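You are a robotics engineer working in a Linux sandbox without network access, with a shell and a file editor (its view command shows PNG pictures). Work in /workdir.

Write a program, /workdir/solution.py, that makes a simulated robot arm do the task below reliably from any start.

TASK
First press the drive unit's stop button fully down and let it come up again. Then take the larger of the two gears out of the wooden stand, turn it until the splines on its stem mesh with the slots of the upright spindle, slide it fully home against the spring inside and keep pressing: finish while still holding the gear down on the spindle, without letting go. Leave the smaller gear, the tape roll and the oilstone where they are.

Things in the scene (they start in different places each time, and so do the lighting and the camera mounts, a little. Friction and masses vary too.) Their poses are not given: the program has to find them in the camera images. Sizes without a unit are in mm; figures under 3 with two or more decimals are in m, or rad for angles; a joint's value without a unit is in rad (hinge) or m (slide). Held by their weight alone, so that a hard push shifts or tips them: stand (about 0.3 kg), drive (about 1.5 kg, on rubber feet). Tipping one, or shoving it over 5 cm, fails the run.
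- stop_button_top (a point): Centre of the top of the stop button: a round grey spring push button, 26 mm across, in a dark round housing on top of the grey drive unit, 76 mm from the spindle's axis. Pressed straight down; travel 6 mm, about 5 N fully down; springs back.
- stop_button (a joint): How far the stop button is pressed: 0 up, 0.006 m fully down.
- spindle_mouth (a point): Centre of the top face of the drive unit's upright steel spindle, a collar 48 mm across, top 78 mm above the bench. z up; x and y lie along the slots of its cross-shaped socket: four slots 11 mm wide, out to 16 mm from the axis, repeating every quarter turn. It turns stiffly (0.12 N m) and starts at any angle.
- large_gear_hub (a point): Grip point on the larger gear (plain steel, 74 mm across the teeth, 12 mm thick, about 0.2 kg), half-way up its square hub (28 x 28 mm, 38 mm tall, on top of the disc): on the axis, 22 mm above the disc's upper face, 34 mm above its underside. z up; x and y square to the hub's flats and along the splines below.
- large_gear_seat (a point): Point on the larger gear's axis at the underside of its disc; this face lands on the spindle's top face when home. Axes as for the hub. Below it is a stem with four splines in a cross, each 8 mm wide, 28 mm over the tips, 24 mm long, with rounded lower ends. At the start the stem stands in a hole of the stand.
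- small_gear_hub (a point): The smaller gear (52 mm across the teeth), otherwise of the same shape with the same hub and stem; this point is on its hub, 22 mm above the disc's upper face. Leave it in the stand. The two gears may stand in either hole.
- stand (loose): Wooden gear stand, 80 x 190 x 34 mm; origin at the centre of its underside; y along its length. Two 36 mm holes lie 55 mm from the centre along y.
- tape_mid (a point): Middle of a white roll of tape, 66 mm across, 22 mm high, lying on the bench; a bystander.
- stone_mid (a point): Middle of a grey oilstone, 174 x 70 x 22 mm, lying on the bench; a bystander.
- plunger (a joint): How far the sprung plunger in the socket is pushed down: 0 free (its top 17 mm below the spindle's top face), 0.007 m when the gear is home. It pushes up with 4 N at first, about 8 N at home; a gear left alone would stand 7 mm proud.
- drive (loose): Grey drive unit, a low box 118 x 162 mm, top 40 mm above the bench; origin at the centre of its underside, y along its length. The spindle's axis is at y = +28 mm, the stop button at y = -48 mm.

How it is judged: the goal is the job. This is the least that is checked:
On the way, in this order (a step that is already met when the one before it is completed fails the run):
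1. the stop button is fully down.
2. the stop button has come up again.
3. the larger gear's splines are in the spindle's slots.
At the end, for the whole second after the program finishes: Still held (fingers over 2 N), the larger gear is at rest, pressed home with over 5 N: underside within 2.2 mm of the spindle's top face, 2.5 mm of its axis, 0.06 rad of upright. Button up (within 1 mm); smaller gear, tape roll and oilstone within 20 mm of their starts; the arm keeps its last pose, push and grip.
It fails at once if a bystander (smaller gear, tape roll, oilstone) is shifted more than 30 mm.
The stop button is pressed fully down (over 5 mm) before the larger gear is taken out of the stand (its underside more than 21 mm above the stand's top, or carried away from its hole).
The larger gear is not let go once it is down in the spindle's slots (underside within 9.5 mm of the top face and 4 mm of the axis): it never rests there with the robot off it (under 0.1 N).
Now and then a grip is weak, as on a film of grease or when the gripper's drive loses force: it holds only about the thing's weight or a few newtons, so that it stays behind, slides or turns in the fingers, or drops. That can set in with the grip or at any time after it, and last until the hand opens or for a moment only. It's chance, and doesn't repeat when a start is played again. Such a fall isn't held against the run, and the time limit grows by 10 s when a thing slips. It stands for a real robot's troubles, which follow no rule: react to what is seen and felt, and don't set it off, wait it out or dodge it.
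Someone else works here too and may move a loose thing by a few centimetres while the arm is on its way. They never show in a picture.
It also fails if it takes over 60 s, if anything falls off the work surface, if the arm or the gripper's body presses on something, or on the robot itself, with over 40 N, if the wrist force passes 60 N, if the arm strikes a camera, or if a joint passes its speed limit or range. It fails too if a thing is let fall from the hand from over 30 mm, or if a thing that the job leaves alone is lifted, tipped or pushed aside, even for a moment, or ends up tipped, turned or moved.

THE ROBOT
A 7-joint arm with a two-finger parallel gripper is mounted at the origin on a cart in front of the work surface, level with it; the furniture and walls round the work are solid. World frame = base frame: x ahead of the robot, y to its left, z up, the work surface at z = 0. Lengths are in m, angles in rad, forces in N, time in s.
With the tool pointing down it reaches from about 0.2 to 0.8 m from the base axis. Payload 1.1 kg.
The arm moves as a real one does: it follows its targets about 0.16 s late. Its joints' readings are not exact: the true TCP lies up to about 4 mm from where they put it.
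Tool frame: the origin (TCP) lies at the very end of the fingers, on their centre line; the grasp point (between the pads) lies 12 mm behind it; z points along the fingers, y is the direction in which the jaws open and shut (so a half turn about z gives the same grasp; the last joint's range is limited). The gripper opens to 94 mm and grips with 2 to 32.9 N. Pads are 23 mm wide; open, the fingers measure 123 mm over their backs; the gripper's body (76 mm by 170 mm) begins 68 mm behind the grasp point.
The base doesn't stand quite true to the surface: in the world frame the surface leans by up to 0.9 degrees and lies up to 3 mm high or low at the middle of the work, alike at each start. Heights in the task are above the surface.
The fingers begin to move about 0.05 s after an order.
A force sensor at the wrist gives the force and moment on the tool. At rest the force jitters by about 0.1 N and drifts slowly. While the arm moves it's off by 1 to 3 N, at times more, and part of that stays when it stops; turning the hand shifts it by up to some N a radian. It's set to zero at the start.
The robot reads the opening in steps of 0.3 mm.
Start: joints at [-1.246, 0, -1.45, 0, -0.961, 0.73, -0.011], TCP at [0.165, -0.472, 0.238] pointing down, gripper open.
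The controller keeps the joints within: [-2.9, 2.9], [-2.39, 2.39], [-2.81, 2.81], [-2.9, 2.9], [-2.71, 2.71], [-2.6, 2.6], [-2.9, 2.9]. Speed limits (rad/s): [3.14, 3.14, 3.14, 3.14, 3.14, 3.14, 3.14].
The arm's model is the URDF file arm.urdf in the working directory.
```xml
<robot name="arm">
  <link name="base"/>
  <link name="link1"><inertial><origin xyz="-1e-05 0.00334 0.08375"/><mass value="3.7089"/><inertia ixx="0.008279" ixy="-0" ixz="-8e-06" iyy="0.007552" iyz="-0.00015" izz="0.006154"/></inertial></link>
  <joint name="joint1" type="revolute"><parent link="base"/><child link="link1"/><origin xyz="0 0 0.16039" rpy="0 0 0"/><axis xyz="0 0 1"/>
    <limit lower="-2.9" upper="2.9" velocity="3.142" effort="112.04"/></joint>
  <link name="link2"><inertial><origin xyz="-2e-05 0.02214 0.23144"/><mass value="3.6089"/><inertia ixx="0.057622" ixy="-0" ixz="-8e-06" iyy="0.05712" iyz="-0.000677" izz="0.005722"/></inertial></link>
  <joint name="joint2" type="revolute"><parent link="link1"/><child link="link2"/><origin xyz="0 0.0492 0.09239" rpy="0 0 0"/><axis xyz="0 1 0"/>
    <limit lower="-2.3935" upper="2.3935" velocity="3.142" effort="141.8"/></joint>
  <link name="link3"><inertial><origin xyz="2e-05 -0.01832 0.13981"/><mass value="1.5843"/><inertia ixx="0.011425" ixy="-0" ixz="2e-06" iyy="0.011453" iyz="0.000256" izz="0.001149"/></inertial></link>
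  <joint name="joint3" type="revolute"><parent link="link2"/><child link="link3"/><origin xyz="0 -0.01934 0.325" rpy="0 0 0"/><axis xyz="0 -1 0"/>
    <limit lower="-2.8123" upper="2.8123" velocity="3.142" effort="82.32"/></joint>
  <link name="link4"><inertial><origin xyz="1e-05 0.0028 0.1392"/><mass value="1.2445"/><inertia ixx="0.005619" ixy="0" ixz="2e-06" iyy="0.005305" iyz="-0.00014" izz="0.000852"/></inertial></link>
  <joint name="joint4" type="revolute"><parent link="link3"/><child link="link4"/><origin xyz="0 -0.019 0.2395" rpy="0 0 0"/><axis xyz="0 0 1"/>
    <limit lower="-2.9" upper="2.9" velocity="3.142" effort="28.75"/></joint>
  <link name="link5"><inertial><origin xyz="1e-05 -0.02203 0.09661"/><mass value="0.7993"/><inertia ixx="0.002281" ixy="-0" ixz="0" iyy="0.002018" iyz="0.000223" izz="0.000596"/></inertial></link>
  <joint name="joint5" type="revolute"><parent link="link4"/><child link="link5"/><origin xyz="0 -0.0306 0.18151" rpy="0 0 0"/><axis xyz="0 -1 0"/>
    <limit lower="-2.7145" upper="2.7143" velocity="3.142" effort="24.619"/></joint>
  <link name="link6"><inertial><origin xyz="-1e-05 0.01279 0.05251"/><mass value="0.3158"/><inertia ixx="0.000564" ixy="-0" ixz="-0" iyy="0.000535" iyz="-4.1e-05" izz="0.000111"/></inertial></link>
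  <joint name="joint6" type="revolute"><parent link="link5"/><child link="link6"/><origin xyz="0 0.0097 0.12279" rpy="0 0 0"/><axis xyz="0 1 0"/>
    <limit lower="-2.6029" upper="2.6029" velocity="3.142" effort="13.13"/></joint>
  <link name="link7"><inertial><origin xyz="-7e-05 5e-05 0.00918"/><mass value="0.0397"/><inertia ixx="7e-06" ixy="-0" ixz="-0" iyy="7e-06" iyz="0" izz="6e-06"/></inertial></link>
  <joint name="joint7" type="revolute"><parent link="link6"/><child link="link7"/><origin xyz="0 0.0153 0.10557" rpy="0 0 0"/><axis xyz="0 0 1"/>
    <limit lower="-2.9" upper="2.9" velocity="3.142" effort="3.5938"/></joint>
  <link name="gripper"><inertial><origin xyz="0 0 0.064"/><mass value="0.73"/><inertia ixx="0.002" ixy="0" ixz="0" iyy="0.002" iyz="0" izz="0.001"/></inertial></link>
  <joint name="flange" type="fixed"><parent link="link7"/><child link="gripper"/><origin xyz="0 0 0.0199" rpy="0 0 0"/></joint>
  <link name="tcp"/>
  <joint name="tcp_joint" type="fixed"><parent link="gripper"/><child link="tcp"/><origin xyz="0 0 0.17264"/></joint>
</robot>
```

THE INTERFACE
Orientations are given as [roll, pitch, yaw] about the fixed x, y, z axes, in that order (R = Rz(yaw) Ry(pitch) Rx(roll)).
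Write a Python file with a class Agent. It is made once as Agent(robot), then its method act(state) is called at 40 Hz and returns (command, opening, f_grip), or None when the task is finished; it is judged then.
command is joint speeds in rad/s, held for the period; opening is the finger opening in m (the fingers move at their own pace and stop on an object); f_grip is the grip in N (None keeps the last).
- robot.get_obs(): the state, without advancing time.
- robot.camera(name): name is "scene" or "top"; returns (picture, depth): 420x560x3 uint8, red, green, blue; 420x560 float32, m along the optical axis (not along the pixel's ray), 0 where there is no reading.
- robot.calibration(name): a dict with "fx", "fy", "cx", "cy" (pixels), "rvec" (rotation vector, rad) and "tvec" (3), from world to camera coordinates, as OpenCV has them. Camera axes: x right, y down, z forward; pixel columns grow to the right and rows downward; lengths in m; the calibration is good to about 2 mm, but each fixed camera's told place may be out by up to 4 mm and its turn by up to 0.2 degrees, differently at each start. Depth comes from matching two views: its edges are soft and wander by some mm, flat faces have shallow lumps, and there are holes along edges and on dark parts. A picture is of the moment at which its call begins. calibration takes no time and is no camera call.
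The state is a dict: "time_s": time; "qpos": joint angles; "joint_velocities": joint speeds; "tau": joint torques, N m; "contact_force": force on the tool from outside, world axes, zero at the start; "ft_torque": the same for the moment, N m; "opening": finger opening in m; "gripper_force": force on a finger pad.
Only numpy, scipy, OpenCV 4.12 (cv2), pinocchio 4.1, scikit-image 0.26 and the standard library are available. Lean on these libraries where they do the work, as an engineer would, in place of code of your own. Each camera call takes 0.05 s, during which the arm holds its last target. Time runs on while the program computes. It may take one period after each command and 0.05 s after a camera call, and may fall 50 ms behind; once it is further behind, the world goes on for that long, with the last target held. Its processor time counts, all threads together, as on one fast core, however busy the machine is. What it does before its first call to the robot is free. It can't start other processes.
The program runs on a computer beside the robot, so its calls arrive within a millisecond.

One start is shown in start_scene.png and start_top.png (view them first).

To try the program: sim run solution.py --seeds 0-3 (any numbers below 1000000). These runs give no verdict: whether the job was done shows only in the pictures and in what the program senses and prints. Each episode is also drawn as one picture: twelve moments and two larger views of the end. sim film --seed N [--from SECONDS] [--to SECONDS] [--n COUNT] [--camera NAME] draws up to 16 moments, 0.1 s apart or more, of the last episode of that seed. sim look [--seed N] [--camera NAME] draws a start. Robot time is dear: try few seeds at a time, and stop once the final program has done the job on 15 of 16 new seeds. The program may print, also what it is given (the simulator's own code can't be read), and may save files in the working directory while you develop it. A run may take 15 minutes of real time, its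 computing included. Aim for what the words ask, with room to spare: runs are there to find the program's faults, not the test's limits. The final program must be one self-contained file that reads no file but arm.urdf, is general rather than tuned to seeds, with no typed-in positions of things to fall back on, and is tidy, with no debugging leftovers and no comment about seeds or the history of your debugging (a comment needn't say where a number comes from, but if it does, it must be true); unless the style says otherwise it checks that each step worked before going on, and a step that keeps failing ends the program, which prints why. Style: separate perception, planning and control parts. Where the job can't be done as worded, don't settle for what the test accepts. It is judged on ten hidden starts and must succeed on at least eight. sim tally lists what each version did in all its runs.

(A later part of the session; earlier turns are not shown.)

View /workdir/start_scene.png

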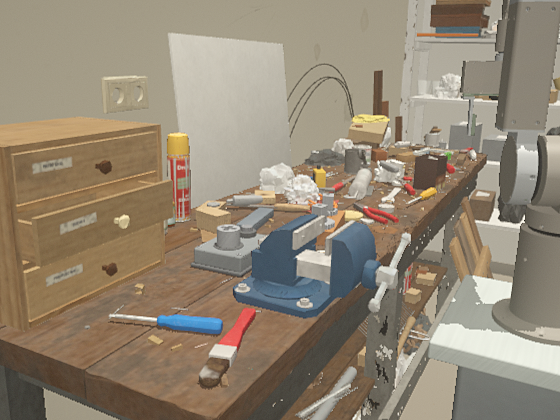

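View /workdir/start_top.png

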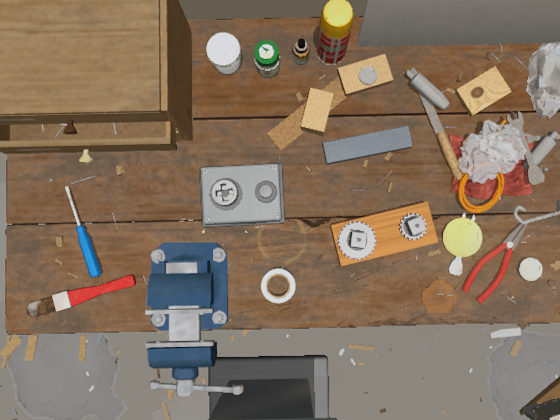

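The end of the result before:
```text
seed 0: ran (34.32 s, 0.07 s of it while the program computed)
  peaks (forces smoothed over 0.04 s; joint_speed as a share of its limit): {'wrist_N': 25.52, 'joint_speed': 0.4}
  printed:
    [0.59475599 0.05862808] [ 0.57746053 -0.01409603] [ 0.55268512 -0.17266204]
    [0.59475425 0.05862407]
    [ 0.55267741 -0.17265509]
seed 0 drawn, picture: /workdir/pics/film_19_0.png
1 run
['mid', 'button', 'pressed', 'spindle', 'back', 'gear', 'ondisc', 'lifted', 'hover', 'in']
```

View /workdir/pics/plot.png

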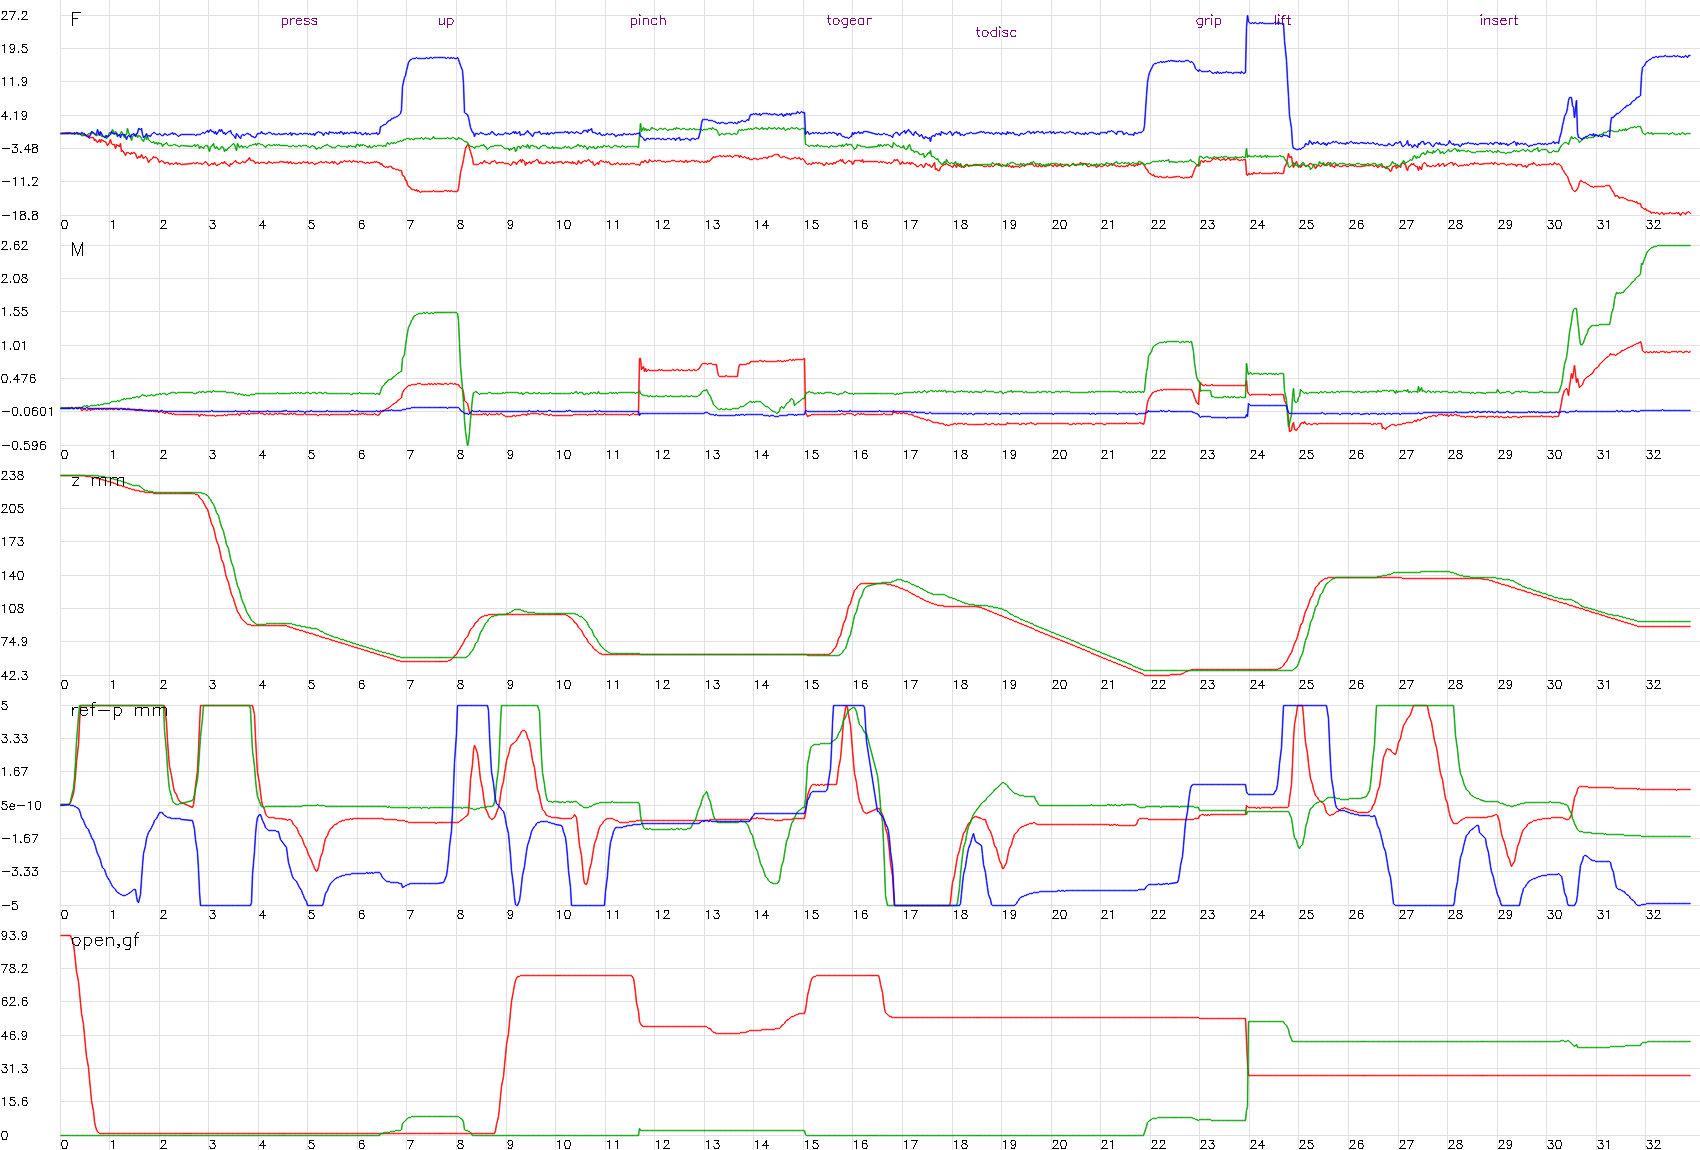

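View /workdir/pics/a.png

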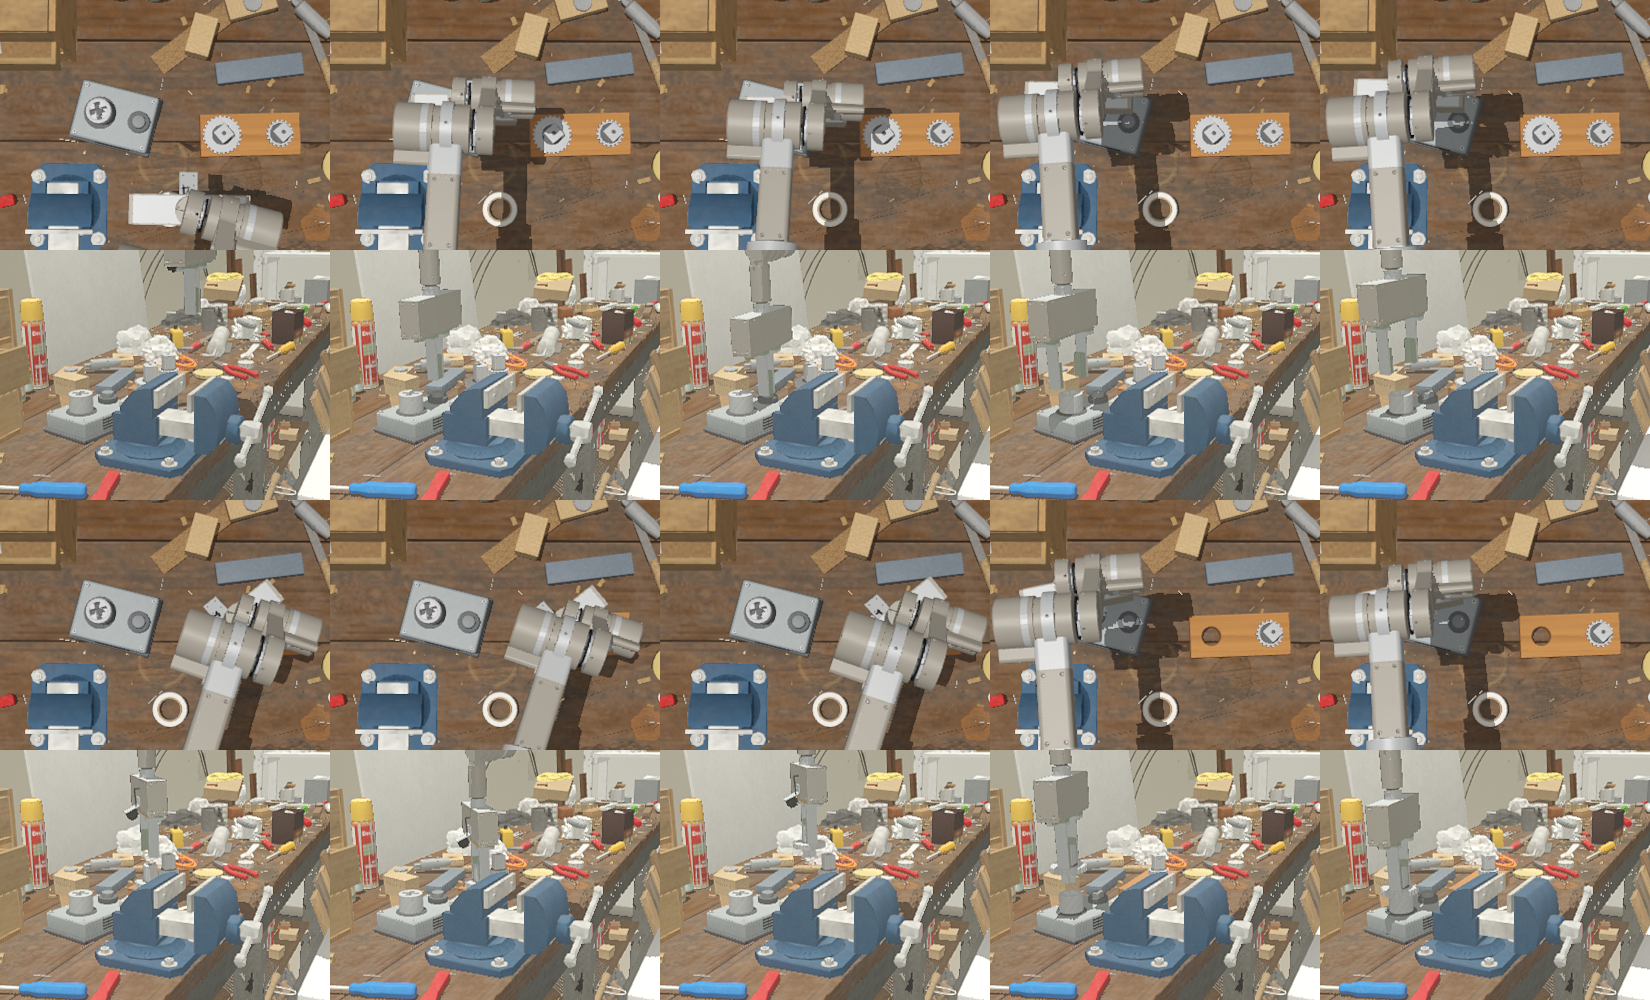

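```bash
cd /workdir; python - <<'E'
import pickle,numpy as np
np.set_printoptions(precision=2,suppress=True,linewidth=220)
log,p=pickle.load(open('/workdir/data/exp1.pkl','rb'))
def show(a,b,k):
  for l in log[::k]:
    if a<=l['time_s']<=b: print('%.2f'%l['time_s'],l['tag'],(l['qc']-l['qpos'])*1e3,l['ref']*1e3,l['p']*1e3,l['contact_force'],l['ft_torque'],'%.1f %.1f'%(l['opening']*1e3,l['gripper_force']))
  print()
show(3.9,8.6,4); show(11.3,15.2,4); show(21.6,25.2,4); show(29.9,32.8,3)
E
```

View /workdir/pics/film_19_0.png

```text
3.97 go [ 1.56  6.44  5.92 -0.13 -0.13 -2.35  3.59] [577.46 -14.06  91.06] [575.05 -14.82  91.99] [-6.79 -2.82 -0.59] [-0.09  0.23 -0.06] 0.6 0.0
4.07 go [-0.02  1.7   0.8  -0.1  -0.11 -0.64  1.29] [577.46 -14.06  91.06] [577.21 -13.99  91.67] [-6.84 -2.6   0.33] [-0.09  0.24 -0.06] 0.6 0.0
4.17 go [-0.13  1.6  -0.55 -0.09 -0.1  -0.17  0.51] [577.46 -14.06  91.06] [577.96 -13.96  92.25] [-6.96 -2.92 -0.12] [-0.1   0.23 -0.06] 0.6 0.0
4.27 go [-0.12  1.59 -0.73 -0.1  -0.1  -0.05  0.26] [577.46 -14.06  91.06] [578.09 -13.97  92.33] [-6.73 -2.76 -0.14] [-0.1   0.24 -0.05] 0.6 0.0
4.37 go [-0.12  1.6  -0.79 -0.1  -0.1  -0.01  0.15] [577.46 -14.06  91.06] [578.12 -13.97  92.36] [-6.73 -2.71 -0.27] [-0.1   0.23 -0.05] 0.6 0.0
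4.57 press [-0.12  2.38 -1.55 -0.09 -0.09 -1.42  0.06] [577.46 -14.06  90.31] [578.18 -13.97  92.42] [-6.66 -2.89 -0.18] [-0.1   0.24 -0.05] 0.6 0.0
4.67 press [-0.12  3.6  -2.81 -0.1  -0.1  -3.91  0.04] [577.46 -14.06  88.81] [578.24 -13.97  92.22] [-6.92 -3.15 -0.46] [-0.09  0.25 -0.06] 0.6 0.0
4.77 press [-0.13  3.32 -4.04 -0.1  -0.1  -4.53  0.03] [577.46 -14.06  87.31] [578.59 -13.98  91.14] [-6.97 -3.12 -0.23] [-0.1   0.24 -0.05] 0.6 0.0
4.87 press [-0.12  3.1  -5.25 -0.1  -0.11 -4.78  0.02] [577.46 -14.06  85.81] [579.07 -14.    90.08] [-6.87 -3.11 -0.01] [-0.11  0.24 -0.06] 0.6 0.0
4.97 press [-0.12  3.12 -6.45 -0.1  -0.1  -4.86  0.02] [577.46 -14.06  84.31] [579.62 -14.02  89.15] [-6.76 -2.86 -0.07] [-0.1   0.25 -0.06] 0.6 0.0
5.07 press [-0.11  3.22 -7.64 -0.1  -0.11 -4.87  0.01] [577.46 -14.06  82.81] [580.21 -14.04  88.28] [-6.82 -3.16 -0.31] [-0.1   0.24 -0.05] 0.6 0.0
5.17 press [-0.13  3.34 -8.75 -0.09 -0.14 -4.83  0.01] [577.46 -14.06  81.31] [580.79 -14.05  87.36] [-6.95 -3.68  0.08] [-0.11  0.23 -0.06] 0.6 0.0
5.27 press [-0.12  3.45 -7.22 -0.1  -0.09 -4.88  0.01] [577.46 -14.06  79.81] [580.07 -14.03  85.2 ] [-6.46 -3.43  0.15] [-0.11  0.24 -0.05] 0.6 0.0
5.37 press [-0.11  3.38 -5.27 -0.11 -0.11 -4.89  0.02] [577.46 -14.06  78.31] [579.14 -14.    82.74] [-6.56 -2.85  0.1 ] [-0.11  0.25 -0.05] 0.6 0.0
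5.47 press [-0.13  3.39 -4.18 -0.11 -0.11 -4.86  0.02] [577.46 -14.06  76.81] [578.64 -13.98  80.73] [-6.83 -2.94  0.07] [-0.1   0.24 -0.05] 0.6 0.0
5.57 press [-0.13  3.45 -3.62 -0.1  -0.12 -4.85  0.02] [577.46 -14.06  75.31] [578.41 -13.97  79.  ] [-6.83 -3.26  0.07] [-0.11  0.23 -0.06] 0.6 0.0
5.67 press [-0.12  3.49 -3.3  -0.1  -0.11 -4.85  0.02] [577.46 -14.06  73.81] [578.27 -13.97  77.38] [-6.5  -3.    0.32] [-0.11  0.23 -0.06] 0.6 0.0
5.77 press [-0.12  3.52 -3.13 -0.11 -0.11 -4.85  0.02] [577.46 -14.06  72.31] [578.2  -13.96  75.81] [-6.54 -3.05 -0.12] [-0.1   0.23 -0.06] 0.6 0.0
5.87 press [-0.12  3.55 -3.01 -0.09 -0.11 -4.85  0.02] [577.46 -14.06  70.81] [578.15 -13.97  74.26] [-6.53 -2.92  0.15] [-0.1   0.22 -0.05] 0.6 0.0
5.97 press [-0.12  3.57 -2.93 -0.1  -0.11 -4.83  0.01] [577.46 -14.06  69.31] [578.14 -13.97  72.74] [-6.47 -3.26  0.35] [-0.11  0.23 -0.05] 0.6 0.0
6.07 press [-0.12  3.58 -2.87 -0.09 -0.12 -4.84  0.02] [577.46 -14.06  67.81] [578.12 -13.97  71.22] [-6.61 -2.66  0.2 ] [-0.1   0.24 -0.05] 0.6 0.0
6.17 press [-0.12  3.61 -2.84 -0.1  -0.12 -4.84  0.01] [577.46 -14.06  66.31] [578.12 -13.97  69.72] [-6.92 -2.77  0.11] [-0.09  0.23 -0.05] 0.6 0.0
6.27 press [-0.12  3.63 -2.8  -0.1  -0.13 -4.83  0.02] [577.46 -14.06  64.81] [578.12 -13.97  68.21] [-6.76 -3.29 -0.24] [-0.11  0.23 -0.06] 0.6 0.0
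6.37 press [-0.12  3.65 -2.78 -0.09 -0.12 -4.83  0.01] [577.46 -14.06  63.31] [578.12 -13.97  66.71] [-6.67 -2.97 -0.03] [-0.1   0.22 -0.05] 0.6 0.0
6.47 press [-0.11  3.71 -2.81 -0.1  -0.11 -4.89  0.02] [577.46 -14.06  61.81] [578.13 -13.97  65.26] [-7.11 -2.88  1.64] [-0.07  0.27 -0.05] 0.6 0.7
6.57 press [-0.13  4.04 -3.1  -0.12 -0.07 -5.45  0.04] [577.46 -14.06  60.31] [578.16 -13.96  64.08] [-7.8  -3.    1.97] [-0.03  0.41 -0.04] 0.6 1.1
6.67 press [-0.14  4.19 -3.11 -0.14 -0.05 -5.51  0.04] [577.46 -14.06  58.81] [578.18 -13.95  62.67] [-7.74 -2.47  2.91] [ 0.03  0.46 -0.04] 0.6 1.5
6.77 press [-0.14  4.25 -3.1  -0.16 -0.03 -5.5   0.04] [577.46 -14.06  57.31] [578.19 -13.94  61.19] [-8.27 -2.28  3.65] [ 0.08  0.52 -0.04] 0.6 1.9
6.87 press [-0.15  4.28 -3.12 -0.16 -0.01 -5.5   0.05] [577.46 -14.06  55.81] [578.21 -13.93  59.72] [-8.67 -1.7   4.61] [ 0.15  0.58 -0.05] 0.6 2.3
6.97 press [-0.16  4.28 -3.42 -0.2   0.08 -5.7   0.09] [577.46 -14.06  55.06] [578.27 -13.91  59.1 ] [-10.93  -1.54  13.4 ] [ 0.31  1.01 -0.02] 0.6 6.6
7.07 press [-0.16  4.1  -3.46 -0.22  0.2  -5.29  0.11] [577.46 -14.06  55.06] [578.33 -13.91  59.01] [-12.47  -1.33  16.87] [ 0.37  1.35 -0.  ] 0.6 8.4
7.17 press [-0.16  4.09 -3.45 -0.23  0.25 -5.15  0.13] [577.46 -14.06  55.06] [578.34 -13.91  59.  ] [-13.11  -1.22  17.29] [0.38 1.48 0.01] 0.6 8.6
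7.27 press [-0.16  4.09 -3.45 -0.22  0.27 -5.1   0.14] [577.46 -14.06  55.06] [578.35 -13.91  59.  ] [-13.62  -1.21  17.22] [0.39 1.51 0.01] 0.6 8.6
7.37 press [-0.15  4.08 -3.44 -0.22  0.27 -5.09  0.14] [577.46 -14.06  55.06] [578.34 -13.91  58.98] [-13.44  -1.06  17.2 ] [0.38 1.52 0.  ] 0.6 8.6
7.47 press [-0.15  4.09 -3.43 -0.21  0.27 -5.08  0.12] [577.46 -14.06  55.06] [578.35 -13.92  58.99] [-13.33  -1.46  17.38] [0.38 1.53 0.01] 0.6 8.6
7.57 press [-0.16  4.09 -3.45 -0.22  0.27 -5.08  0.13] [577.46 -14.06  55.06] [578.35 -13.91  58.99] [-13.33  -1.3   17.46] [0.39 1.53 0.01] 0.6 8.6
7.77 up [-0.15  3.88 -3.34 -0.22  0.27 -4.77  0.14] [577.46 -14.06  55.23] [578.35 -13.91  59.  ] [-13.25  -1.31  17.34] [0.39 1.53 0.01] 0.6 8.6
7.87 up [-0.15  1.79 -2.28 -0.21  0.28 -1.62  0.14] [577.46 -14.06  56.93] [578.35 -13.91  59.  ] [-13.38  -1.3   17.3 ] [0.39 1.53 0.  ] 0.6 8.6
7.97 up [-0.16 -3.34  0.4  -0.21  0.28  6.18  0.13] [577.46 -14.06  61.12] [578.35 -13.91  58.99] [-13.4   -1.29  17.23] [0.39 1.53 0.01] 0.6 8.6
8.07 up [ -0.16 -11.22   4.8   -0.22   0.06  17.89   0.08] [577.46 -14.06  67.72] [578.27 -13.91  59.02] [-10.91  -1.29  16.17] [ 0.35  1.04 -0.02] 0.6 8.0
8.17 up [ -0.15 -20.11  10.85  -0.18  -1.89  29.73  -0.04] [577.46 -14.06  75.91] [578.07 -13.92  59.36] [-4.63 -1.91  4.86] [ 0.12 -0.21 -0.09] 0.6 2.4
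8.27 up [ -0.12 -24.99  16.82  -0.12  -4.63  34.8   -0.43] [577.46 -14.06  84.43] [577.1  -13.93  62.4 ] [-3.42 -2.74  2.38] [-0.07 -0.38 -0.09] 0.6 1.5
8.37 up [ -0.13 -23.24  18.37  -0.1   -3.91  27.47  -0.38] [577.46 -14.06  91.97] [574.48 -13.84  70.16] [-7.15 -3.61 -0.66] [-0.1   0.25 -0.06] 0.6 0.0
8.47 up [ -0.12 -16.95  14.36  -0.11  -2.75  22.34  -0.38] [577.46 -14.06  97.43] [575.71 -13.89  81.03] [-7.03 -3.15 -0.15] [-0.11  0.22 -0.05] 0.6 0.0
8.57 up [-0.12 -9.48  8.17 -0.09 -1.98 14.71 -0.37] [577.46 -14.06 100.32] [577.36 -13.95  91.09] [-6.38 -2.99 -0.18] [-0.1   0.24 -0.05] 0.6 0.0

11.37 up [-0.13  0.77 -1.33  0.71 -0.27 -0.1  -0.03] [594.75  58.62  61.9 ] [595.64  58.5   62.99] [-7.21 -3.04 -0.16] [-0.11  0.25 -0.05] 75.1 0.0
11.47 up [-0.13  0.77 -1.22  0.72 -0.27 -0.04 -0.03] [594.75  58.62  61.9 ] [595.61  58.5   62.94] [-7.19 -3.01 -0.38] [-0.1   0.25 -0.06] 75.1 0.0
11.57 pinch [-0.13  0.77 -1.12  0.72 -0.27 -0.01 -0.03] [594.75  58.62  61.9 ] [595.57  58.49  62.89] [-6.95 -2.94 -0.21] [-0.1   0.25 -0.06] 73.6 0.0
11.67 pinch [-0.13  0.77 -1.08  0.72 -0.27 -0.01 -0.02] [594.75  58.62  61.9 ] [595.55  58.49  62.88] [-7.14 -3.24 -0.17] [-0.1   0.24 -0.06] 57.8 0.0
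11.77 pinch [-0.27  0.75 -1.06 -2.3  -0.31  0.36 -0.09] [594.75  58.62  61.9 ] [595.54  59.77  62.84] [-6.66  1.37 -1.29] [ 0.67  0.2  -0.09] 51.0 2.1
11.87 pinch [-0.24  0.75 -1.05 -2.52 -0.31  0.37 -0.09] [594.75  58.62  61.9 ] [595.54  59.83  62.83] [-6.76  0.88 -1.18] [ 0.62  0.19 -0.09] 51.0 2.0
11.97 pinch [-0.24  0.75 -1.05 -2.51 -0.31  0.37 -0.1 ] [594.75  58.62  61.9 ] [595.54  59.83  62.84] [-6.55  1.09 -1.31] [ 0.61  0.18 -0.09] 51.0 2.0
12.07 pinch [-0.24  0.75 -1.06 -2.51 -0.31  0.38 -0.09] [594.75  58.62  61.9 ] [595.55  59.83  62.84] [-6.2   0.63 -1.29] [ 0.6   0.19 -0.09] 51.0 2.0
12.17 pinch [-0.23  0.75 -1.05 -2.51 -0.31  0.38 -0.09] [594.75  58.62  61.9 ] [595.54  59.83  62.83] [-6.51  0.92 -1.32] [ 0.61  0.19 -0.09] 51.0 2.0
12.27 pinch [-0.24  0.75 -1.05 -2.5  -0.31  0.37 -0.09] [594.75  58.62  61.9 ] [595.54  59.83  62.84] [-6.57  0.56 -1.31] [ 0.61  0.19 -0.09] 51.0 2.0
12.37 pinch [-0.23  0.74 -1.05 -2.51 -0.3   0.38 -0.09] [594.75  58.62  61.9 ] [595.54  59.83  62.83] [-6.25  0.92 -1.29] [ 0.61  0.19 -0.09] 51.0 2.0
12.47 pinch [-0.23  0.75 -1.06 -2.5  -0.3   0.37 -0.09] [594.75  58.62  61.9 ] [595.54  59.82  62.84] [-6.45  1.12 -1.25] [ 0.61  0.19 -0.09] 51.0 2.0
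12.57 pinch [-0.24  0.75 -1.05 -2.52 -0.31  0.38 -0.09] [594.75  58.62  61.9 ] [595.54  59.83  62.83] [-6.42  1.03 -1.49] [ 0.6   0.19 -0.09] 51.0 2.0
12.67 pinch [-0.23  0.75 -1.05 -2.51 -0.3   0.38 -0.09] [594.75  58.63  61.9 ] [595.54  59.82  62.83] [-6.69  0.82 -1.28] [ 0.61  0.18 -0.09] 51.0 2.0
12.77 pinch [ 0.11  0.81 -0.97 -2.51 -0.29  0.39  0.25] [594.75  58.83  61.9 ] [595.53  59.82  62.84] [-6.39  0.8  -1.26] [ 0.61  0.19 -0.08] 51.0 2.0
12.87 pinch [ 1.12  0.97 -0.76 -2.51 -0.31  0.43  1.26] [594.75  59.44  61.9 ] [595.54  59.83  62.84] [-6.52  0.88 -1.27] [ 0.61  0.19 -0.09] 51.0 2.0
12.97 pinch [ 2.32  0.84 -0.62 -2.53 -0.33  0.46  2.27] [594.75  60.15  61.9 ] [595.53  59.83  62.69] [-6.59  0.72  3.18] [ 0.72  0.26 -0.09] 51.0 2.0
13.07 pinch [ 2.76  0.96 -0.46 -2.51 -0.32  0.49  1.73] [594.75  60.57  61.9 ] [595.51  59.98  62.69] [-6.37  0.92  3.1 ] [ 0.7   0.27 -0.08] 50.7 2.0
13.17 pinch [ 1.21  0.97 -0.47 -2.52 -0.41  0.62  0.67] [594.75  60.62  61.9 ] [595.5   60.96  62.7 ] [-5.89  1.22  2.92] [ 0.71  0.1  -0.1 ] 48.6 2.0
13.27 pinch [ 0.32  0.98 -0.47 -2.48 -0.44  0.69  0.12] [594.75  60.62  61.9 ] [595.48  61.48  62.71] [-5.33  0.44  2.31] [ 0.59 -0.01 -0.12] 47.7 2.0
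13.37 pinch [ 0.25  0.97 -0.47 -2.43 -0.45  0.69  0.  ] [594.75  60.62  61.9 ] [595.48  61.5   62.71] [-5.36 -0.12  2.44] [ 0.51 -0.02 -0.12] 47.7 2.0
13.47 pinch [ 0.26  0.98 -0.48 -2.44 -0.45  0.69 -0.01] [594.75  60.62  61.9 ] [595.48  61.5   62.71] [-5.21 -0.03  2.17] [ 0.51 -0.02 -0.11] 47.7 2.0
13.57 pinch [ 0.26  0.96 -0.48 -2.43 -0.45  0.69 -0.01] [594.75  60.62  61.9 ] [595.48  61.5   62.71] [-5.52 -0.19  2.35] [ 0.5  -0.02 -0.12] 47.7 2.0
13.67 pinch [ 0.26  0.97 -0.48 -2.43 -0.44  0.68 -0.02] [594.75  60.62  61.9 ] [595.48  61.49  62.71] [-5.12 -0.12  2.3 ] [ 0.51 -0.02 -0.12] 47.7 2.0
13.77 pinch [ 0.03  0.95 -0.53 -1.91 -0.43  0.65 -0.2 ] [594.75  60.51  61.9 ] [595.49  61.31  62.72] [-5.48  0.96  2.84] [ 0.7   0.02 -0.11] 48.0 2.0
13.87 pinch [-0.7   0.82 -0.69 -1.22 -0.42  0.6  -0.93] [594.75  60.07  61.9 ] [595.5   61.04  62.72] [-5.81  0.9   3.15] [ 0.72  0.07 -0.11] 48.6 2.0
13.97 pinch [-1.96  0.18 -0.99 -0.76 -0.42  0.51 -2.19] [594.75  59.31  61.9 ] [595.45  60.85  62.49] [-6.1   0.93  4.34] [ 0.74  0.09 -0.11] 48.9 2.0
14.07 pinch [-3.49 -0.37 -1.33 -0.47 -0.41  0.44 -3.72] [594.75  58.39  61.9 ] [595.4   60.74  62.31] [-5.96  1.2   4.42] [ 0.75  0.1  -0.1 ] 49.2 2.0
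14.17 pinch [-4.94 -0.61 -1.65 -0.27 -0.44  0.38 -4.18] [594.75  57.53  61.9 ] [595.43  60.66  62.32] [-5.83  1.34  4.59] [ 0.75  0.08 -0.11] 49.5 2.0
14.27 pinch [-5.94 -0.77 -1.87 -0.09 -0.47  0.38 -3.25] [594.75  56.92  61.9 ] [595.47  60.58  62.33] [-5.81  0.87  4.52] [ 0.75  0.02 -0.12] 49.5 2.0
14.37 pinch [-6.39 -0.84 -1.97  0.01 -0.49  0.4  -2.1 ] [594.75  56.65  61.9 ] [595.49  60.55  62.34] [-5.36  1.15  4.37] [ 0.74 -0.04 -0.12] 49.5 2.0
14.47 pinch [-6.44 -0.85 -1.99  0.06 -0.52  0.42 -1.1 ] [594.75  56.62  61.9 ] [595.52  60.53  62.34] [-4.92  0.92  4.27] [ 0.74 -0.08 -0.13] 49.8 2.0
14.57 pinch [-5.08 -0.85 -1.98  0.07 -0.47  0.24 -0.42] [594.75  56.62  61.9 ] [595.53  59.71  62.33] [-5.48  0.77  4.6 ] [ 0.74  0.02 -0.12] 51.3 2.0
14.67 pinch [-2.98 -0.84 -1.97  0.07 -0.44 -0.3  -0.39] [594.75  56.62  61.9 ] [595.47  58.45  62.33] [-5.61  0.94  4.5 ] [ 0.77  0.06 -0.12] 53.6 2.0
14.77 pinch [-1.5  -0.84 -1.97  0.06 -0.41 -0.56  0.07] [594.75  56.62  61.9 ] [595.46  57.57  62.33] [-5.88  1.25  4.6 ] [ 0.77  0.15 -0.1 ] 55.4 2.0
14.87 pinch [-0.64 -0.85 -1.98  0.08 -0.15 -0.55  0.07] [594.75  56.62  61.9 ] [595.42  57.03  62.32] [-5.82  1.21  4.45] [ 0.77  0.08 -0.12] 56.6 2.0
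14.97 pinch [-0.22 -0.84 -1.97  0.06 -0.13 -0.59  0.1 ] [594.75  56.62  61.9 ] [595.42  56.79  62.31] [-6.01  1.02  4.9 ] [ 0.78  0.13 -0.11] 56.9 2.0
15.07 pinch [ 0.35 -0.96 -1.34  2.46  1.   -0.72  0.53] [594.75  56.62  61.9 ] [594.71  55.44  61.91] [-7.03 -2.69  0.13] [-0.1   0.25 -0.05] 61.7 0.0
15.17 pinch [ 1.41 -0.98 -0.03  5.01  2.08 -0.71  0.53] [594.75  56.62  61.9 ] [593.77  53.71  61.26] [-7.25 -2.86 -0.04] [-0.1   0.25 -0.06] 73.0 0.0

21.67 todisc [ 0.02  4.95 -3.02 -0.8  -0.83 -6.39 -0.  ] [ 552.68 -172.66   46.84] [ 553.69 -172.67   51.12] [-7.25 -6.82 -0.42] [-0.25  0.26 -0.09] 55.1 0.0
21.77 todisc [ 0.02  4.99 -2.98 -0.8  -0.03 -6.4  -0.  ] [ 552.68 -172.66   44.84] [ 553.38 -172.56   49.08] [-7.07 -6.45  0.28] [-0.25  0.26 -0.09] 55.1 0.0
21.87 todisc [ 0.01  5.02 -2.91 -0.8   0.05 -6.36  0.  ] [ 552.68 -172.66   42.84] [ 553.35 -172.55   47.06] [-7.18 -7.06  0.62] [-0.26  0.25 -0.09] 55.1 0.0
21.97 todisc [ 0.02  4.46 -3.13 -0.81  0.29 -5.89  0.07] [ 552.68 -172.66   42.34] [ 553.39 -172.56   46.32] [-9.1  -6.88 13.09] [ 0.13  0.83 -0.05] 55.1 6.4
22.07 todisc [ 0.02  4.44 -3.19 -0.83  1.43 -4.37  0.41] [ 552.68 -172.66   42.34] [ 553.4  -172.56   46.29] [-9.55 -6.59 15.89] [ 0.25  0.98 -0.06] 55.1 7.8
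22.17 todisc [ 0.02  4.46 -3.19 -0.83  1.79 -3.88  0.44] [ 552.68 -172.66   42.34] [ 553.4  -172.56   46.28] [-10.16  -6.53  16.38] [ 0.28  1.04 -0.05] 55.1 8.1
22.27 todisc [ 0.02  4.46 -3.2  -0.84  1.9  -3.73  0.44] [ 552.68 -172.66   42.34] [ 553.4  -172.56   46.28] [-10.11  -6.34  16.6 ] [ 0.29  1.06 -0.05] 55.1 8.2
22.37 todisc [ 0.02  4.47 -3.2  -0.83  1.93 -3.69  0.44] [ 552.68 -172.66   42.34] [ 553.4  -172.56   46.29] [-10.1   -6.13  16.72] [ 0.3   1.06 -0.05] 55.1 8.2
22.57 todisc [ 0.02  4.14 -3.07 -0.83  1.93 -3.23  0.44] [ 552.68 -172.66   42.58] [ 553.41 -172.56   46.28] [-10.05  -6.59  16.61] [ 0.3   1.07 -0.05] 55.1 8.2
22.67 todisc [ 0.02  1.97 -2.15 -0.83  1.94 -0.14  0.43] [ 552.68 -172.66   44.26] [ 553.4  -172.56   46.29] [-10.46  -6.64  16.57] [ 0.29  1.06 -0.05] 55.1 8.2
22.77 todisc [ 0.02 -0.83 -0.93 -0.83  1.94  3.88  0.44] [ 552.68 -172.66   46.44] [ 553.4  -172.56   46.29] [-10.21  -6.46  16.63] [ 0.29  1.07 -0.05] 55.1 8.2
22.87 todisc [ 0.02 -1.99 -0.45 -0.82  1.87  5.37  0.41] [ 552.68 -172.66   47.32] [ 553.39 -172.56   46.29] [-8.97 -6.42 15.99] [ 0.23  0.91 -0.07] 55.1 7.9
22.97 grip [ 0.02 -2.01 -0.47 -0.85  1.67  4.91  0.35] [ 552.68 -172.66   47.34] [ 553.35 -172.54   46.3 ] [-7.21 -7.62 14.19] [ 0.05  0.43 -0.1 ] 55.1 7.0
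23.07 grip [-0.03 -2.01 -0.47 -0.98  1.67  4.21  0.29] [ 552.68 -172.66   47.34] [ 553.17 -172.39   46.3 ] [-6.81 -5.77 14.24] [ 0.35  0.29 -0.14] 54.5 7.2
23.17 grip [-0.02 -2.02 -0.48 -0.98  1.66  4.22  0.28] [ 552.68 -172.66   47.34] [ 553.18 -172.4    46.3 ] [-6.45 -5.62 14.23] [ 0.37  0.28 -0.14] 54.5 7.2
23.27 grip [-0.02 -2.02 -0.49 -1.    1.62  4.04  0.25] [ 552.68 -172.66   47.34] [ 553.15 -172.38   46.31] [-5.89 -5.58 13.8 ] [ 0.36  0.18 -0.16] 54.5 7.0
23.37 grip [-0.03 -2.02 -0.48 -0.99  1.61  4.04  0.26] [ 552.68 -172.66   47.34] [ 553.15 -172.38   46.3 ] [-5.91 -5.55 14.22] [ 0.36  0.18 -0.16] 54.5 7.0
23.47 grip [-0.02 -2.01 -0.48 -1.    1.62  4.03  0.26] [ 552.68 -172.66   47.34] [ 553.14 -172.38   46.31] [-6.05 -5.7  13.88] [ 0.36  0.17 -0.15] 54.5 7.0
23.57 grip [-0.03 -2.01 -0.48 -1.01  1.62  4.03  0.25] [ 552.68 -172.66   47.34] [ 553.15 -172.38   46.31] [-5.9  -5.61 13.9 ] [ 0.36  0.18 -0.16] 54.5 7.0
23.67 grip [-0.03 -2.01 -0.48 -1.    1.62  4.03  0.26] [ 552.68 -172.66   47.34] [ 553.15 -172.38   46.31] [-6.11 -5.64 13.76] [ 0.36  0.17 -0.16] 54.5 7.0
23.77 grip [-0.03 -2.02 -0.48 -0.99  1.62  4.04  0.26] [ 552.68 -172.66   47.34] [ 553.15 -172.38   46.3 ] [-6.04 -5.65 13.9 ] [ 0.36  0.17 -0.16] 54.5 7.0
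23.87 grip [-0.03 -2.01 -0.49 -1.    1.62  4.04  0.26] [ 552.68 -172.66   47.34] [ 553.15 -172.38   46.31] [-6.23 -5.38 13.95] [ 0.36  0.17 -0.16] 54.5 7.0
23.97 grip [ 0.02 -1.64 -1.06 -0.86  1.79  1.63  0.3 ] [ 552.68 -172.66   47.34] [ 552.73 -172.33   46.78] [-9.67 -5.53 27.21] [ 0.26  0.6  -0.14] 34.0 13.4
24.07 grip [-0.02 -1.75 -1.22 -0.88  1.76  1.68  1.22] [ 552.68 -172.66   47.34] [ 552.82 -172.32   46.79] [-9.4  -5.24 25.49] [0.22 0.54 0.04] 28.0 53.1
24.17 grip [-0.01 -1.75 -1.22 -0.89  1.76  1.69  1.22] [ 552.68 -172.66   47.34] [ 552.82 -172.33   46.79] [-9.31 -5.27 25.3 ] [0.22 0.55 0.04] 28.0 53.1
24.27 grip [-0.03 -1.75 -1.22 -0.89  1.75  1.68  1.21] [ 552.68 -172.66   47.34] [ 552.82 -172.32   46.79] [-9.37 -5.27 25.39] [0.21 0.54 0.04] 28.0 53.1
24.37 grip [-0.02 -1.76 -1.22 -0.89  1.75  1.69  1.21] [ 552.68 -172.66   47.34] [ 552.82 -172.33   46.79] [-9.27 -5.08 25.3 ] [0.22 0.54 0.04] 28.0 53.1
24.47 grip [-0.01 -1.74 -1.22 -0.89  1.75  1.69  1.21] [ 552.68 -172.66   47.34] [ 552.82 -172.33   46.8 ] [-9.22 -5.32 25.33] [0.21 0.55 0.04] 28.0 53.1
24.57 lift [-0.01 -2.37 -0.95 -0.89  1.76  2.59  1.21] [ 552.68 -172.66   47.82] [ 552.83 -172.33   46.79] [-9.21 -5.3  25.2 ] [0.21 0.54 0.04] 28.0 53.1
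24.67 lift [-0.02 -6.04  0.74 -0.89  1.75  7.94  1.22] [ 552.68 -172.66   50.72] [ 552.83 -172.32   46.8 ] [-9.29 -5.32 25.15] [0.22 0.55 0.04] 28.0 53.1
24.77 lift [ -0.02 -13.79   4.95  -0.9    1.54  19.84   1.11] [ 552.68 -172.66   57.16] [ 552.81 -172.32   46.83] [-5.74 -6.82 12.47] [-0.03 -0.11 -0.03] 28.0 50.6
24.87 lift [  0.02 -24.9   12.08  -0.81   1.79  31.29   0.98] [ 552.68 -172.66   67.18] [ 550.59 -171.66   47.13] [-7.04 -7.26 -2.58] [-0.27  0.17 -0.1 ] 28.0 44.0
24.97 lift [  0.01 -32.38  21.26  -0.82   1.8   39.36   0.97] [ 552.68 -172.66   79.95] [ 547.54 -170.66   51.32] [-7.13 -7.17 -3.69] [-0.33  0.11 -0.08] 28.0 43.9
25.07 lift [  0.01 -32.13  25.37  -0.83   1.85  44.01   0.97] [ 552.68 -172.66   94.13] [ 547.65 -170.7    63.61] [-7.19 -6.75 -3.29] [-0.24  0.27 -0.09] 28.0 43.8
25.17 lift [  0.02 -27.64  24.21   0.08   1.83  45.97   0.97] [ 552.68 -172.66  108.1 ] [ 550.1  -171.87   80.57] [-7.37 -7.44 -2.6 ] [-0.26  0.23 -0.09] 28.0 43.9

29.92 insert [ 0.    2.78 -3.86  0.51 -0.22 -4.9  -0.04] [594.75  58.62 118.9 ] [595.45  58.48 122.43] [-7.28 -3.67 -2.48] [-0.14  0.26 -0.07] 28.0 43.9
29.99 insert [-0.    2.79 -3.76  0.5  -0.22 -4.88 -0.04] [594.75  58.62 117.77] [595.42  58.48 121.27] [-7.22 -3.65 -2.52] [-0.14  0.25 -0.07] 28.0 43.9
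30.07 insert [ 0.01  2.8  -3.71  0.51 -0.22 -4.87 -0.03] [594.75  58.62 116.65] [595.41  58.47 120.12] [-7.06 -4.37 -2.38] [-0.14  0.25 -0.06] 28.0 43.9
30.14 insert [-0.    2.82 -3.66  0.52 -0.23 -4.87 -0.03] [594.75  58.62 115.52] [595.4   58.48 118.98] [-7.18 -4.06 -2.  ] [-0.14  0.24 -0.07] 28.0 43.9
30.22 insert [-0.    2.84 -3.63  0.5  -0.22 -4.85 -0.04] [594.75  58.62 114.4 ] [595.4   58.48 117.86] [-7.16 -4.31 -2.17] [-0.14  0.25 -0.08] 28.0 43.9
30.29 insert [-0.04  2.96 -3.74  0.42 -0.22 -5.07 -0.03] [594.75  58.62 113.27] [595.4   58.54 116.85] [-7.69 -2.79  0.4 ] [ 0.09  0.37 -0.06] 28.0 44.3
30.37 insert [-0.05  3.62 -4.56  0.34 -0.14 -6.3  -0.02] [594.75  58.62 112.15] [595.45  58.58 116.51] [-9.12 -2.21  3.75] [ 0.28  0.69 -0.06] 28.0 43.9
30.44 insert [-0.05  4.42 -5.23 -0.08 -0.03 -7.42 -0.03] [594.75  58.62 111.02] [595.47  58.75 116.18] [-10.75  -2.58   7.62] [ 0.21  1.06 -0.07] 28.0 44.4
30.52 insert [-0.11  5.01 -5.42 -1.47  0.16 -9.34 -0.01] [594.75  58.62 109.9 ] [594.95  59.3  115.47] [-12.86  -1.3    6.46] [ 0.48  1.52 -0.06] 28.0 42.3
30.59 insert [-0.44  4.68 -4.27 -2.25  0.19 -9.98  0.02] [594.75  58.62 108.77] [594.16  59.73 113.6 ] [-13.24  -1.15   7.43] [ 0.41  1.6  -0.04] 28.0 42.3
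30.67 insert [-0.89  3.65 -2.69 -2.19  0.09 -8.28 -0.02] [594.75  58.62 107.65] [593.84  59.95 111.1 ] [-11.31  -2.06  -0.95] [ 0.32  1.11 -0.06] 28.0 41.0
30.74 insert [-0.92  2.74 -1.99 -2.24  0.06 -6.94 -0.01] [594.75  58.62 106.52] [593.82  59.98 109.1 ] [-11.3   -1.05  -1.15] [ 0.42  1.06 -0.06] 28.0 41.1
30.82 insert [-0.93  2.55 -2.21 -2.26  0.12 -6.99 -0.02] [594.75  58.62 105.4 ] [593.85  60.   107.96] [-11.69  -1.3   -0.67] [ 0.5   1.21 -0.06] 28.0 41.0
30.89 insert [-0.93  2.65 -2.43 -2.3   0.16 -7.31 -0.01] [594.75  58.62 104.27] [593.86  60.02 107.  ] [-12.34  -1.04  -0.31] [ 0.54  1.31 -0.06] 28.0 41.0
30.97 insert [-0.95  2.74 -2.46 -2.32  0.16 -7.4  -0.01] [594.75  58.62 103.15] [593.86  60.04 105.94] [-12.33  -0.63  -0.67] [ 0.61  1.33 -0.06] 28.0 41.0
31.04 insert [-0.95  2.79 -2.44 -2.34  0.16 -7.41 -0.  ] [594.75  58.62 102.02] [593.86  60.05 104.84] [-12.17  -0.53  -0.77] [ 0.67  1.32 -0.06] 28.0 41.0
31.12 insert [-0.95  2.82 -2.42 -2.37  0.16 -7.43 -0.01] [594.75  58.62 100.9 ] [593.86  60.06 103.71] [-12.28  -0.33  -0.79] [ 0.74  1.34 -0.06] 28.0 41.1
31.19 insert [-0.96  2.84 -2.41 -2.39  0.15 -7.43 -0.  ] [594.75  58.62  99.77] [593.86  60.07 102.6 ] [-12.14   0.19  -0.62] [ 0.8   1.34 -0.06] 28.0 41.1
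31.27 insert [-0.97  2.87 -2.4  -2.41  0.15 -7.44 -0.01] [594.75  58.62  98.65] [593.86  60.09 101.48] [-11.99   0.5   -0.92] [ 0.85  1.35 -0.06] 28.0 41.1
31.34 insert [-0.98  3.29 -3.01 -2.42  0.22 -8.39  0.  ] [594.75  58.62  97.52] [593.89  60.1  100.9 ] [-13.59   0.4    3.63] [ 0.87  1.61 -0.05] 28.0 41.6
31.42 insert [-0.98  3.93 -3.83 -2.41  0.3  -9.73  0.01] [594.75  58.62  96.4 ] [593.94  60.1  100.54] [-14.38   0.37   4.51] [ 0.86  1.86 -0.05] 28.0 41.5
31.49 insert [-0.99  4.22 -3.67 -2.43  0.29 -9.71  0.01] [594.75  58.62  95.27] [593.93  60.11  99.51] [-14.77   0.59   5.09] [ 0.9   1.83 -0.05] 28.0 41.6
31.57 insert [-1.    4.38 -3.69 -2.46  0.3  -9.83  0.01] [594.75  58.62  94.15] [593.93  60.13  98.49] [-14.95   0.72   5.93] [ 0.94  1.89 -0.05] 28.0 41.7
31.64 insert [ -0.99   4.58  -3.84  -2.47   0.33 -10.14   0.  ] [594.75  58.62  93.02] [593.94  60.13  97.55] [-15.53   1.03   6.42] [ 0.97  1.96 -0.05] 28.0 41.8
31.72 insert [ -1.     4.78  -3.98  -2.48   0.35 -10.43   0.01] [594.75  58.62  91.9 ] [593.94  60.14  96.61] [-15.55   1.38   7.01] [ 0.99  2.01 -0.05] 28.0 41.9
31.79 insert [ -1.     4.99  -4.12  -2.5    0.37 -10.72   0.01] [594.75  58.62  90.77] [593.95  60.15  95.67] [-15.97   1.42   7.77] [ 1.03  2.08 -0.05] 28.0 42.1
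31.87 insert [ -1.01   5.17  -4.24  -2.51   0.38 -11.02   0.01] [594.75  58.62  89.65] [593.95  60.16  94.72] [-16.16   1.49   8.41] [ 1.06  2.13 -0.05] 28.0 42.2
31.94 insert [ -0.97   5.    -4.25  -2.68   0.6  -10.62  -0.  ] [594.75  58.62  89.27] [593.96  60.2   94.23] [-17.01   0.2   15.24] [ 0.92  2.31 -0.05] 28.0 43.5
32.02 insert [-0.97  5.03 -4.28 -2.67  1.41 -9.5   0.02] [594.75  58.62  89.27] [593.98  60.2   94.21] [-17.85  -0.1   16.62] [ 0.91  2.48 -0.04] 28.0 43.6
32.09 insert [-0.98  5.04 -4.29 -2.67  1.8  -8.97  0.03] [594.75  58.62  89.27] [593.99  60.2   94.2 ] [-18.05  -0.1   16.98] [ 0.91  2.56 -0.04] 28.0 43.7
32.17 insert [-0.98  5.05 -4.28 -2.67  1.97 -8.73  0.02] [594.75  58.62  89.27] [593.99  60.21  94.2 ] [-18.29   0.04  17.52] [ 0.9   2.6  -0.03] 28.0 43.8
32.24 insert [-0.98  5.06 -4.29 -2.66  2.05 -8.64  0.02] [594.75  58.62  89.27] [593.99  60.2   94.2 ] [-18.34  -0.03  17.49] [ 0.9   2.61 -0.04] 28.0 43.8
32.32 insert [-0.98  5.06 -4.3  -2.66  2.07 -8.61  0.01] [594.75  58.62  89.27] [593.99  60.2   94.2 ] [-18.31  -0.08  17.65] [ 0.9   2.61 -0.04] 28.0 43.8
32.39 insert [-0.98  5.06 -4.3  -2.67  2.08 -8.59  0.02] [594.75  58.62  89.27] [593.99  60.21  94.2 ] [-18.37   0.05  17.78] [ 0.89  2.61 -0.04] 28.0 43.8
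32.47 insert [-0.97  5.06 -4.3  -2.66  2.09 -8.58  0.02] [594.75  58.62  89.27] [594.   60.2  94.2] [-18.42  -0.33  17.75] [ 0.9   2.62 -0.04] 28.0 43.8
32.54 insert [-0.97  5.05 -4.29 -2.67  2.09 -8.59  0.03] [594.75  58.62  89.27] [593.99  60.2   94.19] [-18.5    0.06  17.77] [ 0.9   2.62 -0.04] 28.0 43.8
32.62 insert [-0.97  5.07 -4.31 -2.67  2.07 -8.58  0.02] [594.75  58.62  89.27] [594.01  60.2   94.21] [-18.31  -0.27  17.61] [ 0.9   2.61 -0.04] 28.0 43.8
32.69 insert [-0.97  5.06 -4.29 -2.67  2.08 -8.59  0.02] [594.75  58.62  89.27] [593.99  60.2   94.2 ] [-18.82  -0.26  17.72] [ 0.91  2.61 -0.04] 28.0 43.8
32.77 insert [-0.98  5.05 -4.3  -2.67  2.08 -8.59  0.02] [594.75  58.62  89.27] [593.99  60.2   94.2 ] [-18.17  -0.11  17.4 ] [ 0.9   2.61 -0.04] 28.0 43.8
```

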